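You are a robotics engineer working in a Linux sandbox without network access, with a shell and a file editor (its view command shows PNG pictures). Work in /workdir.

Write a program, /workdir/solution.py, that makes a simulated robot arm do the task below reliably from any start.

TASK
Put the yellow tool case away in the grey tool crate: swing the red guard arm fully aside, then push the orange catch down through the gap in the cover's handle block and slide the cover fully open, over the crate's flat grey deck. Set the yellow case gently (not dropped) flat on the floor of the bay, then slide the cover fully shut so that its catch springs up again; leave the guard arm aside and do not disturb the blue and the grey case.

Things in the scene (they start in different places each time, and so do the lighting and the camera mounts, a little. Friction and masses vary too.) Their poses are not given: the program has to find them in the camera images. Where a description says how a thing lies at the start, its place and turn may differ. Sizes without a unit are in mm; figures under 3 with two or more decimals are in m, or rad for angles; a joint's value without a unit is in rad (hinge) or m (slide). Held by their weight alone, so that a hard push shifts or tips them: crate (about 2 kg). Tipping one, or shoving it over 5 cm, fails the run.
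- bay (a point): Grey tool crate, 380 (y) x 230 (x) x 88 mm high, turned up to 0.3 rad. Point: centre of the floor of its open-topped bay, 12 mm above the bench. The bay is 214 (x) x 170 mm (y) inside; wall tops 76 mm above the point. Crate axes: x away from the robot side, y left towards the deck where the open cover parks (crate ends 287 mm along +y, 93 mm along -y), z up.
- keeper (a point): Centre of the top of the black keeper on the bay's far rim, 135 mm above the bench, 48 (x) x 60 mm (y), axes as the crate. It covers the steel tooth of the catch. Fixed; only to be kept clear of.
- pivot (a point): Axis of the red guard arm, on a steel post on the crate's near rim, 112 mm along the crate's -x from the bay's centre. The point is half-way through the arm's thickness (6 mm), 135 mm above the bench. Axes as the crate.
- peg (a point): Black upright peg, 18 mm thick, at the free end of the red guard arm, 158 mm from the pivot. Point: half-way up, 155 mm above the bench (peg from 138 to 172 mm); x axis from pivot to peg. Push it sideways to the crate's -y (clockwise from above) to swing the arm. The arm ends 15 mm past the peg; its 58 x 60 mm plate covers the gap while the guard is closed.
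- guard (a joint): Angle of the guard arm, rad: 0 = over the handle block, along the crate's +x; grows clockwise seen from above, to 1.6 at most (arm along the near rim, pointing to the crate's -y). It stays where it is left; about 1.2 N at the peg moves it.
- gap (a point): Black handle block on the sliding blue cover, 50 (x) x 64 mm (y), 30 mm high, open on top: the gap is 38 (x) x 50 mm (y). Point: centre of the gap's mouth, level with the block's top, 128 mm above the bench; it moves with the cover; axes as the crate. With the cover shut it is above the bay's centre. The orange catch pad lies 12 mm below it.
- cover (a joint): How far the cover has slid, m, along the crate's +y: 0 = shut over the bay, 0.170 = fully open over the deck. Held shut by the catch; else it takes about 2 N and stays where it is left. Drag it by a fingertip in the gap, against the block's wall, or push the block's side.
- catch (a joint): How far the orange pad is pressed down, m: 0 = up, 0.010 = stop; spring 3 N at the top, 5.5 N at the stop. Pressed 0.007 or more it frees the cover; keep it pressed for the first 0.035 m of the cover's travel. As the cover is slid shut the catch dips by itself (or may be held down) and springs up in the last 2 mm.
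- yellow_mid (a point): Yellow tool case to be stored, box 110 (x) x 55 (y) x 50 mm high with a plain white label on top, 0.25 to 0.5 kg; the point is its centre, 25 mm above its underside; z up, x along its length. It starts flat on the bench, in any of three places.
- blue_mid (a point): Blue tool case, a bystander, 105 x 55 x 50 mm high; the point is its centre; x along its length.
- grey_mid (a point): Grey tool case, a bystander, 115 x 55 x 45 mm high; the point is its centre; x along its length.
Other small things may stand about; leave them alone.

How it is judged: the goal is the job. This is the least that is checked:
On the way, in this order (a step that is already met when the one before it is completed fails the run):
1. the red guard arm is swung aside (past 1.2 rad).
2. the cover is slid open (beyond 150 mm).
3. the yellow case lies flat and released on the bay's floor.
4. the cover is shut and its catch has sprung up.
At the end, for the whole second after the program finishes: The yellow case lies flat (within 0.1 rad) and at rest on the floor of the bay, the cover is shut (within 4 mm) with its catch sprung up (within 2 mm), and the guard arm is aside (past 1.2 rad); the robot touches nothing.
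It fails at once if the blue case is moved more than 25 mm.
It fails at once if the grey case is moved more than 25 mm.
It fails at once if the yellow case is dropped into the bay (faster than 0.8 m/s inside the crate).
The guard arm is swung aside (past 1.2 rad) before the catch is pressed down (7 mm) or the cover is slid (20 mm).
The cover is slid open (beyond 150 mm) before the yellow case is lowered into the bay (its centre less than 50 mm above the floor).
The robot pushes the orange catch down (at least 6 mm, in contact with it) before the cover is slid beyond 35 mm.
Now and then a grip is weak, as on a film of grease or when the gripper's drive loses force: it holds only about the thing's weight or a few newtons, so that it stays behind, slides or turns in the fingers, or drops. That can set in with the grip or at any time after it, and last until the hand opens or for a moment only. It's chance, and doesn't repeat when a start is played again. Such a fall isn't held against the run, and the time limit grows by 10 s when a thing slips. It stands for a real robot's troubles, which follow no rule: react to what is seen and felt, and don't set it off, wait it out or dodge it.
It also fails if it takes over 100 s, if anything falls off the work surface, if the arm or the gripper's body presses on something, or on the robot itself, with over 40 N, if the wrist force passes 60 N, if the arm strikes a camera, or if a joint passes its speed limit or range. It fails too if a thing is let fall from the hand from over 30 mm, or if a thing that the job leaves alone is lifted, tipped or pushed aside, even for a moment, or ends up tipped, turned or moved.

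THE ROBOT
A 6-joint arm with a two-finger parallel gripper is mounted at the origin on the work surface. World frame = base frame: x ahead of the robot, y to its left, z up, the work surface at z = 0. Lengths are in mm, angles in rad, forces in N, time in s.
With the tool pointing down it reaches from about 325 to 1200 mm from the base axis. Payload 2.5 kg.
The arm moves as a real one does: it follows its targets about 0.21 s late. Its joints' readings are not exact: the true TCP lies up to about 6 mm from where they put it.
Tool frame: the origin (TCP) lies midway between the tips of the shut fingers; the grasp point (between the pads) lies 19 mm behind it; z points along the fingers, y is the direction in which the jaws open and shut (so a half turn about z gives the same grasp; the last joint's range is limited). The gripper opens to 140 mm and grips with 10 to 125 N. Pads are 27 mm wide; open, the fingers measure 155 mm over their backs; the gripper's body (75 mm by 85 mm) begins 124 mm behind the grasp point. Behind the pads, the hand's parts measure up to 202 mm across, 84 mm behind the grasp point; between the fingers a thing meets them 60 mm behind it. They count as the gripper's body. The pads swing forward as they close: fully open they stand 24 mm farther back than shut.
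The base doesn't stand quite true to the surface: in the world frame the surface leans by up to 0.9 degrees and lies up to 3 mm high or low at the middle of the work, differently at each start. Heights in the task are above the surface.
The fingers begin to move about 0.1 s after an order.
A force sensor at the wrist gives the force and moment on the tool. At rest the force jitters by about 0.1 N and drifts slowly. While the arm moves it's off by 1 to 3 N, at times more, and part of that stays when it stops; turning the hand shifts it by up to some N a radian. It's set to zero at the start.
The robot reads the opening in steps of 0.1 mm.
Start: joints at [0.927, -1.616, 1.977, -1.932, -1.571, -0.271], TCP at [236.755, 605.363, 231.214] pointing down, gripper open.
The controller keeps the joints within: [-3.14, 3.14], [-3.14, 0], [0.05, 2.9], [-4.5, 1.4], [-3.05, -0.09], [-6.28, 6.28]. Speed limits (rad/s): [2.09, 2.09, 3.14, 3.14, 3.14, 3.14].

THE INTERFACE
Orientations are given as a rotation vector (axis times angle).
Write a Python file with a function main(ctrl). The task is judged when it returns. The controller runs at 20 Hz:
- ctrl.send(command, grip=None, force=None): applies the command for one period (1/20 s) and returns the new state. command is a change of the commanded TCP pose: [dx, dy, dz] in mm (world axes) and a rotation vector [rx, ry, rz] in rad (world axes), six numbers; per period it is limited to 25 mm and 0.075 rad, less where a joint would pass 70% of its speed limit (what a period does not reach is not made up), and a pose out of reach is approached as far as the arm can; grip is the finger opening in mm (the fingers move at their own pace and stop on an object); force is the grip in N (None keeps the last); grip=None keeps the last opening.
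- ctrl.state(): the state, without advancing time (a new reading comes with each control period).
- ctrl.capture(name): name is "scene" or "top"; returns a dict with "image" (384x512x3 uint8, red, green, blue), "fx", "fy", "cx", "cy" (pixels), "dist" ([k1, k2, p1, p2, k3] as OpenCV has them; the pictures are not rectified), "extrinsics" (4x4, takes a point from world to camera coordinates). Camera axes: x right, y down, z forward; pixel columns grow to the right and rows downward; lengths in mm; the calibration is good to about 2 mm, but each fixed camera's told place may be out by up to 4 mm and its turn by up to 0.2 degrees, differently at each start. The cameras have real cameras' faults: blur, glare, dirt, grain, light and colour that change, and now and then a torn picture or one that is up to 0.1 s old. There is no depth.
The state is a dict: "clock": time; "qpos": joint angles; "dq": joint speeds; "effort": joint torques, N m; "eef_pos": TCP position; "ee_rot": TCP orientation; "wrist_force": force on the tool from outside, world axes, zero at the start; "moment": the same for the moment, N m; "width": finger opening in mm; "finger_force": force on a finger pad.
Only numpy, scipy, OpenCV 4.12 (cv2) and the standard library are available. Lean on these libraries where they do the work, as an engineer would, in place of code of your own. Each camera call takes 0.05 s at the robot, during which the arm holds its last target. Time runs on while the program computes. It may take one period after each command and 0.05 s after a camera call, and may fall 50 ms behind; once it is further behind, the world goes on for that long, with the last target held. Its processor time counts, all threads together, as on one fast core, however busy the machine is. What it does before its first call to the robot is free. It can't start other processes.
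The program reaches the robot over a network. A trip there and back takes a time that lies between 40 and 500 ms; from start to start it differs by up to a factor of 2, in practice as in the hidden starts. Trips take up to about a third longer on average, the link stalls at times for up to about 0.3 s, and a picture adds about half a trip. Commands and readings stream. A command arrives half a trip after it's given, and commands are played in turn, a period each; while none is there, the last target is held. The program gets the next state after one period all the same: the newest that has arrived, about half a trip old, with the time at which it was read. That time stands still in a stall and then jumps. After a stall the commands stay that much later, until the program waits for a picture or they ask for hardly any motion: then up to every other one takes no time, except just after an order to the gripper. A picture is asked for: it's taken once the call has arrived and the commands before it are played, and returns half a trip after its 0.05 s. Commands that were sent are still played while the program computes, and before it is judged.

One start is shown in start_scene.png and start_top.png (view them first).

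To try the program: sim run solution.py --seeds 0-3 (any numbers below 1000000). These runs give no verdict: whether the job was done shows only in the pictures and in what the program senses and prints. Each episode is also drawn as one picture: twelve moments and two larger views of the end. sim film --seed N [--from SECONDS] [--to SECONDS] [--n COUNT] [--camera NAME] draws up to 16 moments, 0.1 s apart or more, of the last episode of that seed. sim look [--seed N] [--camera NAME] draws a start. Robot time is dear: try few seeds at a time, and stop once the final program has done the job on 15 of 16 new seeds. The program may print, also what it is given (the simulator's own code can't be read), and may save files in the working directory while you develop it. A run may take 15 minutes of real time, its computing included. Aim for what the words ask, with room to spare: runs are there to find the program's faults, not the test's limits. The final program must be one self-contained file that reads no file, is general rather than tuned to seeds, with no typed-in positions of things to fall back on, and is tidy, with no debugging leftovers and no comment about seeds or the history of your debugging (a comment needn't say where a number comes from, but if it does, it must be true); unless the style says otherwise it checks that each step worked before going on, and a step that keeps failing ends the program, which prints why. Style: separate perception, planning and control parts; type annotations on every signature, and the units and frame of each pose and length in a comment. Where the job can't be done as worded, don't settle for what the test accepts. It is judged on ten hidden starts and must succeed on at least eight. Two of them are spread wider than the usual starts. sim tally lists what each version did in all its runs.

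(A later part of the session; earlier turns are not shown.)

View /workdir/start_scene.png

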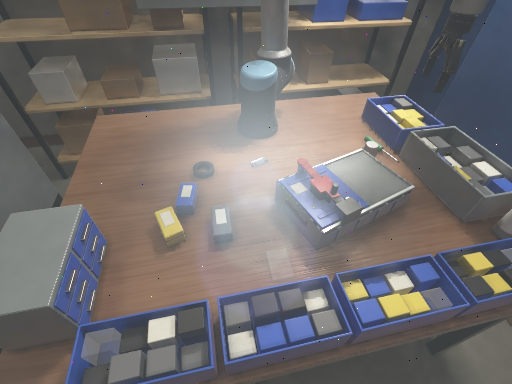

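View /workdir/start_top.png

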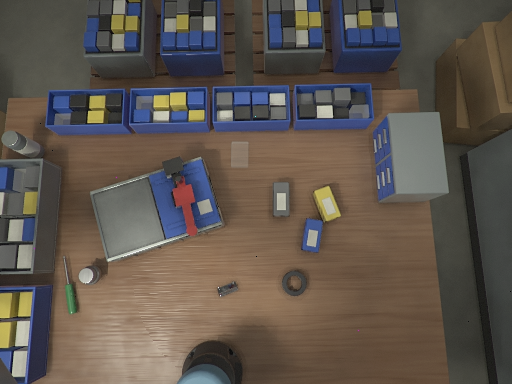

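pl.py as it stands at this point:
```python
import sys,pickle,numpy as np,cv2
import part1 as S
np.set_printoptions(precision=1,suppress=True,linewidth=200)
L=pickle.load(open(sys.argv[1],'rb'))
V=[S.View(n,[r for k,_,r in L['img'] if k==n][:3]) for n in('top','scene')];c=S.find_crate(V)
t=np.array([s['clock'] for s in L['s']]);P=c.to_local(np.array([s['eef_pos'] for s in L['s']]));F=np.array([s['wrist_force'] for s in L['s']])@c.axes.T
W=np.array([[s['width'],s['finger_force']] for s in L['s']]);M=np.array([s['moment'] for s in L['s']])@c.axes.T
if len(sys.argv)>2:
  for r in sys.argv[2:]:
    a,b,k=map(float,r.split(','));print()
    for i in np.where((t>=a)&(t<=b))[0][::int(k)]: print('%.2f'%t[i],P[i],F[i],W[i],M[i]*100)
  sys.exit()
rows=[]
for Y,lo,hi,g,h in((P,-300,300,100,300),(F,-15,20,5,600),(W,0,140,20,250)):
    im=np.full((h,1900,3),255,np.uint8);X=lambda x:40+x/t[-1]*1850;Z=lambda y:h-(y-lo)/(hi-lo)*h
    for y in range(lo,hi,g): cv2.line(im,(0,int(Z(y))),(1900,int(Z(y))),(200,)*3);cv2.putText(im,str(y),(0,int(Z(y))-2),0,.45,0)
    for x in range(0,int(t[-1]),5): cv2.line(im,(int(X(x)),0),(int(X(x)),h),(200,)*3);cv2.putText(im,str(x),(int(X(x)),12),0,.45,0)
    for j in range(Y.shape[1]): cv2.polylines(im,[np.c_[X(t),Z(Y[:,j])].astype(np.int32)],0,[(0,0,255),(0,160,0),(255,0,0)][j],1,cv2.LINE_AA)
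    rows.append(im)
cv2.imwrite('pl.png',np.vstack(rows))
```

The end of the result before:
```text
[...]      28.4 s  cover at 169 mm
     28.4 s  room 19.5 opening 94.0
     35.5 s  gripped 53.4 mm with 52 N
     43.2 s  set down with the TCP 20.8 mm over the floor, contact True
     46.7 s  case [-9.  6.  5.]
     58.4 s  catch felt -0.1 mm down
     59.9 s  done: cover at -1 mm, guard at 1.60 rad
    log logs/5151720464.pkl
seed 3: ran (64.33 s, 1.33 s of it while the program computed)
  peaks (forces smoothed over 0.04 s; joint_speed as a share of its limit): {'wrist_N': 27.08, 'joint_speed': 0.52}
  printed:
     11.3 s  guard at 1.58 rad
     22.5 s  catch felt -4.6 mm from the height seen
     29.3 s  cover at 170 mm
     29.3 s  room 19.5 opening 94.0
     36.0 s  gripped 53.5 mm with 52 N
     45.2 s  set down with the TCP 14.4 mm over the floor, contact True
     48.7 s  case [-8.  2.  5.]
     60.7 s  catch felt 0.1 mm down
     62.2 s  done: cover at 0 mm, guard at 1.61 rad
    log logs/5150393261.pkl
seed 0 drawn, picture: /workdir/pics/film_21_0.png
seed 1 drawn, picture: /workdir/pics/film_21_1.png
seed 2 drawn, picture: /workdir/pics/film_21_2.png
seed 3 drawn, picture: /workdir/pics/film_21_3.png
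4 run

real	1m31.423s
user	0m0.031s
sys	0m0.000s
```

```bash
cd /workdir; python3 pl.py logs/5180080213.pkl; python3 pl.py logs/5180080213.pkl 32.3,35,1 58.5,60.2,2; python3 pl.py logs/5150393261.pkl 35.2,36.6,2 44.4,45.4,2
python3 - <<'E'
import pickle,cv2,numpy as np
R=[]
for f in '5150891656 5180080213 5151720464 5150393261'.split():
    I=pickle.load(open(f'/workdir/logs/{f}.pkl','rb'))['img']
    R.append(np.vstack([I[-4][2]['image'][110:270,120:280],I[-3][2]['image'][110:270,250:410]]))
cv2.imwrite('/workdir/z.png',cv2.resize(np.hstack(R)[...,::-1],None,fx=3,fy=3,interpolation=cv2.INTER_CUBIC))
E
```

View /workdir/pl.png

View /workdir/z.png

View /workdir/pics/film_21_1.png

```text

32.32 [-115.1 -506.7   17.3] [-1.2  0.3 -0.1] [90.  0.] [ 1.8  0.8 -1.6]
32.36 [-115.1 -506.7   16.5] [-1.2  0.6  0.3] [90.  0.] [0.9 0.5 1.1]
32.42 [-115.1 -506.7   15.6] [-0.8  0.6 -0.2] [90.  0.] [ 2.2  1.2 -2.2]
32.48 [-115.1 -506.7   15.2] [-0.9  0.4  0.2] [90.  0.] [ 2.6 -1.  -2.9]
32.52 [-115.1 -506.7   14.9] [-0.6  0.4  0.2] [90.  0.] [ 2.8 -0.4 -0.5]
32.54 [-115.1 -506.7   14.8] [-0.8  0.5  0.3] [90.  0.] [ 2.  -0.6 -0.9]
32.62 [-115.1 -506.7   14.6] [-1.   0.5 -0. ] [90.  0.] [ 2.  -0.2 -1.2]
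32.67 [-115.1 -506.7   14.5] [-0.9  0.4  0.2] [90.  0.] [ 2.1 -0.5 -0.6]
32.71 [-115.1 -506.7   14.5] [-1.1  0.5  0.2] [90.  0.] [ 2.  -0.7  0.4]
32.77 [-115.1 -506.7   14.5] [-1.1  0.6 -0.1] [76.  0.] [1.8 1.2 0.2]
32.83 [-115.1 -506.8   14.5] [-3.3 -8.9  4.2] [63.6  1.7] [-227.9   51.5    1.9]
32.86 [-115.  -507.    14.6] [-4.   4.  14.6] [55.3  9.8] [224.3   7.9  19.1]
32.92 [-114.8 -507.3   15. ] [-1.2  0.2  8.8] [53.8 50.7] [-0.9  3.1  0.8]
32.98 [-114.8 -507.3   15. ] [-1.3  0.7  8.2] [53.8 50.7] [18.8  5.9  2.6]
33.02 [-114.8 -507.3   15. ] [-1.1  0.8  8.2] [53.8 50.7] [20.8  7.1  2.1]
33.08 [-114.8 -507.2   14.8] [-0.9  0.1  5.7] [53.4 52.7] [-13.   -4.1  -1.4]
33.12 [-114.9 -507.1   14.7] [-0.3 -0.8  1.8] [54.3 23.4] [-43.9 -23.9  -0.2]
33.17 [-114.9 -507.    14.7] [-0.4 -0.9  1.9] [54.4 18.6] [-38.2 -16.3  -0.3]
33.22 [-114.9 -507.    14.6] [-0.5 -0.7  1.7] [54.4 18. ] [-39.1 -11.5  -0.8]
33.27 [-114.9 -507.    14.6] [-0.6 -0.9  1.6] [54.4 17.9] [-36.8  -9.9  -0.5]
33.31 [-114.9 -507.    14.6] [-0.6 -1.   1.8] [54.4 17.9] [-35.6  -8.9   1.6]
33.38 [-115.  -507.    14.6] [-0.8 -0.8  1.8] [54.4 17.9] [-36.3 -11.    0. ]
33.42 [-114.9 -507.    14.6] [-0.6 -0.8  1.8] [54.4 17.9] [-37.2 -10.1  -0.9]
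33.46 [-115.  -507.    14.6] [-0.5 -1.1  1.2] [54.4 17.9] [-44.3 -16.5   0.3]
33.52 [-115.  -507.    14.6] [-0.4 -0.8  0.2] [54.4 17.8] [-37.4 -15.7   1. ]
33.58 [-115.  -506.8   14.7] [-0.8 -0.3 -1.3] [54.4 17.6] [-20.   -7.    1.5]
33.62 [-115.1 -506.7   14.9] [-0.9 -0.2 -1.5] [54.4 17.6] [-18.1   4.3  -0.2]
33.67 [-115.2 -506.6   15.5] [-0.9  0.1 -1.4] [54.4 17.2] [-17.7   9.9   0.9]
33.73 [-115.2 -506.6   16.5] [-1.  -0.1 -1.7] [54.4 16.8] [-20.5  12.6   0.3]
33.77 [-115.2 -506.6   18.1] [-1.1 -0.1 -2.1] [54.4 16.1] [-19.1  12.2   0. ]
33.82 [-115.2 -506.6   19.9] [-0.7 -0.2 -2. ] [54.4 15.4] [-18.6  12.6  -0.2]
33.88 [-115.2 -506.6   23.4] [-1.4 -0.3 -1.3] [54.4 14.1] [-19.3  13.4  -0.5]
33.92 [-115.2 -506.6   26.6] [-1.6 -0.3 -1.3] [54.4 13.1] [-14.9  11.5   1.7]
33.96 [-115.2 -506.6   30.3] [-1.  -0.5 -2. ] [54.3 14.2] [-8.7  7.9 -0.7]
34.02 [-115.2 -506.7   37.4] [-1.5 -0.6 -2.2] [54.1 17.5] [-3.8  4.7 -0.6]
34.07 [-115.1 -506.7   42.4] [-0.9 -0.3 -1.9] [53.8 17.8] [ 4.6 -0.8  0.4]
34.12 [-115.1 -506.8   50. ] [-0.6 -0.4 -0.4] [44.9  0. ] [-0.5 -2.6 -0.1]
34.14 [-115.  -506.8   52.3] [-0.9  0.  -0.5] [38.2  0. ] [ 1.2 -0.7 -1.2]
34.23 [-115.  -507.    63.9] [-1.9  0.2 -0.3] [4.5 0. ] [ 1.9  0.4 -1. ]
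34.26 [-114.9 -507.    68.7] [-1.4  0.3  0.5] [0.4 0. ] [ 2.2 -1.5  0.7]
34.33 [-114.9 -507.    78.4] [-1.2 -0.2  0. ] [0. 0.] [ 2.6 -0.6 -0.3]
34.38 [-114.9 -507.1   85.7] [-1.4 -0.4  0. ] [0. 0.] [ 2.7 -0.1 -0.8]
34.42 [-114.9 -507.1   91.6] [-1.   0.4 -0.7] [0. 0.] [ 3.7 -0.8 -0.4]
34.48 [-114.8 -507.2   99.1] [-0.5  0.4  0.6] [0. 0.] [ 1.6  0.5 -0.5]
34.52 [-114.8 -507.2  104.4] [-0.4  0.5  0.8] [0. 0.] [ 4.  -0.7 -0.6]
34.57 [-114.8 -507.2  108. ] [-1.   0.2  1.1] [0. 0.] [ 1.7 -0.6 -0.9]
34.62 [-114.9 -507.1  111.2] [-0.9  0.5  0.9] [0. 0.] [ 3.1 -1.1 -0.8]
34.67 [-114.9 -506.9  114.2] [-1.1  0.2  0. ] [0. 0.] [ 2.8  0.4 -2.2]
34.73 [-115.  -506.8  116.8] [-1.  -0.  -0.5] [0. 0.] [ 3.7 -0.2 -0.7]
34.77 [-115.1 -506.7  120. ] [-1.1 -0.1 -0.9] [0. 0.] [ 3.5  0.6 -1.1]
34.83 [-115.1 -506.7  124.3] [-1.2  0.2 -1.2] [0. 0.] [ 4.1  0.2 -0.3]
34.88 [-115.1 -506.7  130.8] [-1.  -0.6 -1.5] [0. 0.] [ 1.9 -0.5 -1.2]
34.92 [-115.1 -506.7  136.4] [-0.8 -0.2 -0.9] [0. 0.] [ 2.   0.9 -0.1]
34.98 [-115.  -506.8  144. ] [-0.9 -0.  -0.1] [0. 0.] [ 2.5  0.3 -0.8]

58.53 [-5.4  0.1 32. ] [-0.5  0.2 -3.9] [53.7 49.7] [ 2.4 -5.1 -0.6]
58.62 [-5.4  0.1 31.5] [-0.6  0.  -3.9] [53.7 49.7] [ 2.9 -5.9 -0.4]
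58.73 [-5.4  0.1 30.9] [-0.3 -0.1 -3.7] [53.7 49.7] [ 1.5 -4.2 -1.1]
58.83 [-5.4  0.1 30.4] [-0.5 -0.1 -4. ] [53.7 49.7] [ 2.4 -5.4 -0.4]
58.93 [-5.4  0.1 29.9] [-0.4  0.2 -4. ] [53.7 49.7] [ 2.4 -3.5  0.8]
59.03 [-5.4  0.1 29.4] [-0.7 -0.1 -3.9] [53.7 49.7] [ 1.5 -3.2 -0.5]
59.13 [-5.4  0.1 28.8] [-0.5  0.  -3.8] [53.7 49.7] [ 0.8 -6.1 -0.8]
59.15 [-5.4  0.1 28.8] [-0.5  0.2 -3.9] [53.7 49.7] [ 2.5 -3.1 -0.4]
59.33 [-5.3  0.1 27.8] [-2.2  0.2  2.5] [53.7 50.5] [18.8 45.3  2.7]
59.43 [-4.9  0.  27.8] [-3.3  0.3  7.9] [53.7 51. ] [40.9 89.   6.1]
59.53 [-4.6 -0.1 27.7] [-4.7  0.4 14. ] [53.7 51.5] [ 57.5 133.5   7.5]
59.62 [-4.3 -0.1 27.6] [-6.   0.8 20.3] [53.7 52. ] [ 75.3 176.    9.4]
59.74 [-4.2 -0.1 27.7] [1.4 0.5 5.3] [53.7 50.7] [ 30.2 -63.1   1. ]
59.83 [-4.4 -0.1 27.8] [1.  0.  2.2] [53.7 50.3] [ 12.4 -54.7  -5.2]
59.92 [-4.8 -0.  27.7] [-0.6 -0.1  0.2] [59.6  0. ] [-0.1  5.   1.4]
60.03 [-5.   0.  27.7] [-0.6 -0.1  0.2] [74.9  0. ] [-0.   0.6 -0.5]
60.11 [-5.   0.  27.7] [-0.7  0.  -0.1] [74.9  0. ] [-0.5 -0.  -0.7]

35.20 [ 134.8 -352.    11. ] [ 0.1 -0.2 -0.4] [94.  0.] [ 2.1 -0.3  0.6]
35.31 [ 134.8 -352.     9.6] [-0.3 -0.2  0.1] [94.  0.] [ 2.2 -0.9  0.2]
35.40 [ 134.8 -352.     9.2] [ 0. -0. -0.] [94.  0.] [2.1 0.4 0. ]
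35.51 [ 134.8 -352.     8.9] [ 0.  -0.1  0.1] [94.  0.] [ 1.8  0.  -0.3]
35.61 [ 134.9 -352.     8.8] [-0.1  0.  -0. ] [86.  0.] [ 1.1 -1.   1. ]
35.71 [ 134.9 -352.     8.8] [ 0.  -0.1 -0.1] [61.3  0. ] [ 1.8 -0.4 -0.5]
35.77 [ 135.3 -352.2    9.2] [ 2.7 -1.3 -2.5] [53.5 51.8] [-27.7 -67.5   2.1]
35.91 [ 135.2 -352.2    9.1] [ 0.4 -0.2  3.6] [53.5 52.4] [-1.5  0.3  0.4]
36.01 [ 135.2 -352.2    9. ] [ 0.3 -0.4  3.7] [53.5 52.4] [ 0.   4.6 -0.4]
36.10 [ 135.2 -352.2    9. ] [ 0.3 -0.5  3.5] [53.5 52.4] [0.4 3.  1.3]
36.19 [ 135.2 -352.2    9.1] [ 0.3 -0.4  3.6] [53.5 52.4] [0.4 3.4 0.3]
36.30 [ 135.2 -352.2    9.1] [ 0.5 -0.3  3.5] [53.5 52.4] [-1.6 -0.5  0.2]
36.39 [ 135.1 -352.2    9.1] [ 1.  -0.9  0.2] [53.5 52.1] [-15.9 -27.6   0.8]
36.49 [ 134.7 -351.9    9.3] [-0.1 -0.3 -3.5] [53.5 51.9] [ 5.6  0.7 -0.1]

44.41 [-5.3 -0.  25.1] [ 0.  -0.2 -3.2] [53.5 51.8] [ 0.3 -2.1 -1. ]
44.51 [-5.3 -0.  24.6] [ 0.1 -0.3 -3.2] [53.5 51.8] [ 0.8 -1.6 -1.5]
44.61 [-5.3 -0.  24.1] [-0.1 -0.3 -3. ] [53.5 51.9] [ 2.2 -0.4 -1. ]
44.70 [-5.3 -0.  23.7] [-0.1 -0.3 -3.4] [53.5 51.8] [ 0.7 -0.4 -1.9]
44.81 [-5.3 -0.  23.2] [ 0.6 -0.2 -3.3] [53.5 51.8] [ 1.7 -1.9  0. ]
44.90 [-5.3 -0.  22.7] [ 0.1 -0.1 -3.3] [53.5 51.8] [ 0.9 -1.2  0.2]
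44.99 [-5.3 -0.  22.3] [ 0.  -0.2 -3.2] [53.5 51.8] [ 0.6 -2.9  0.4]
45.09 [-5.2 -0.  21.9] [-0.3 -0.7  0.4] [53.5 52.1] [ 0.1 32.2  3.3]
45.17 [-4.9  0.  21.8] [-4.1 -1.1 11.1] [53.5 53.1] [ 10.3 164.1   9.3]
45.30 [-4.4  0.1 21.7] [-7.1 -1.3 22.2] [53.5 54.2] [ 24.4 277.6  14.4]
45.38 [-4.1  0.1 21.7] [-8.5 -1.1 27.1] [53.5 54.6] [ 30.5 327.3  15.1]
```

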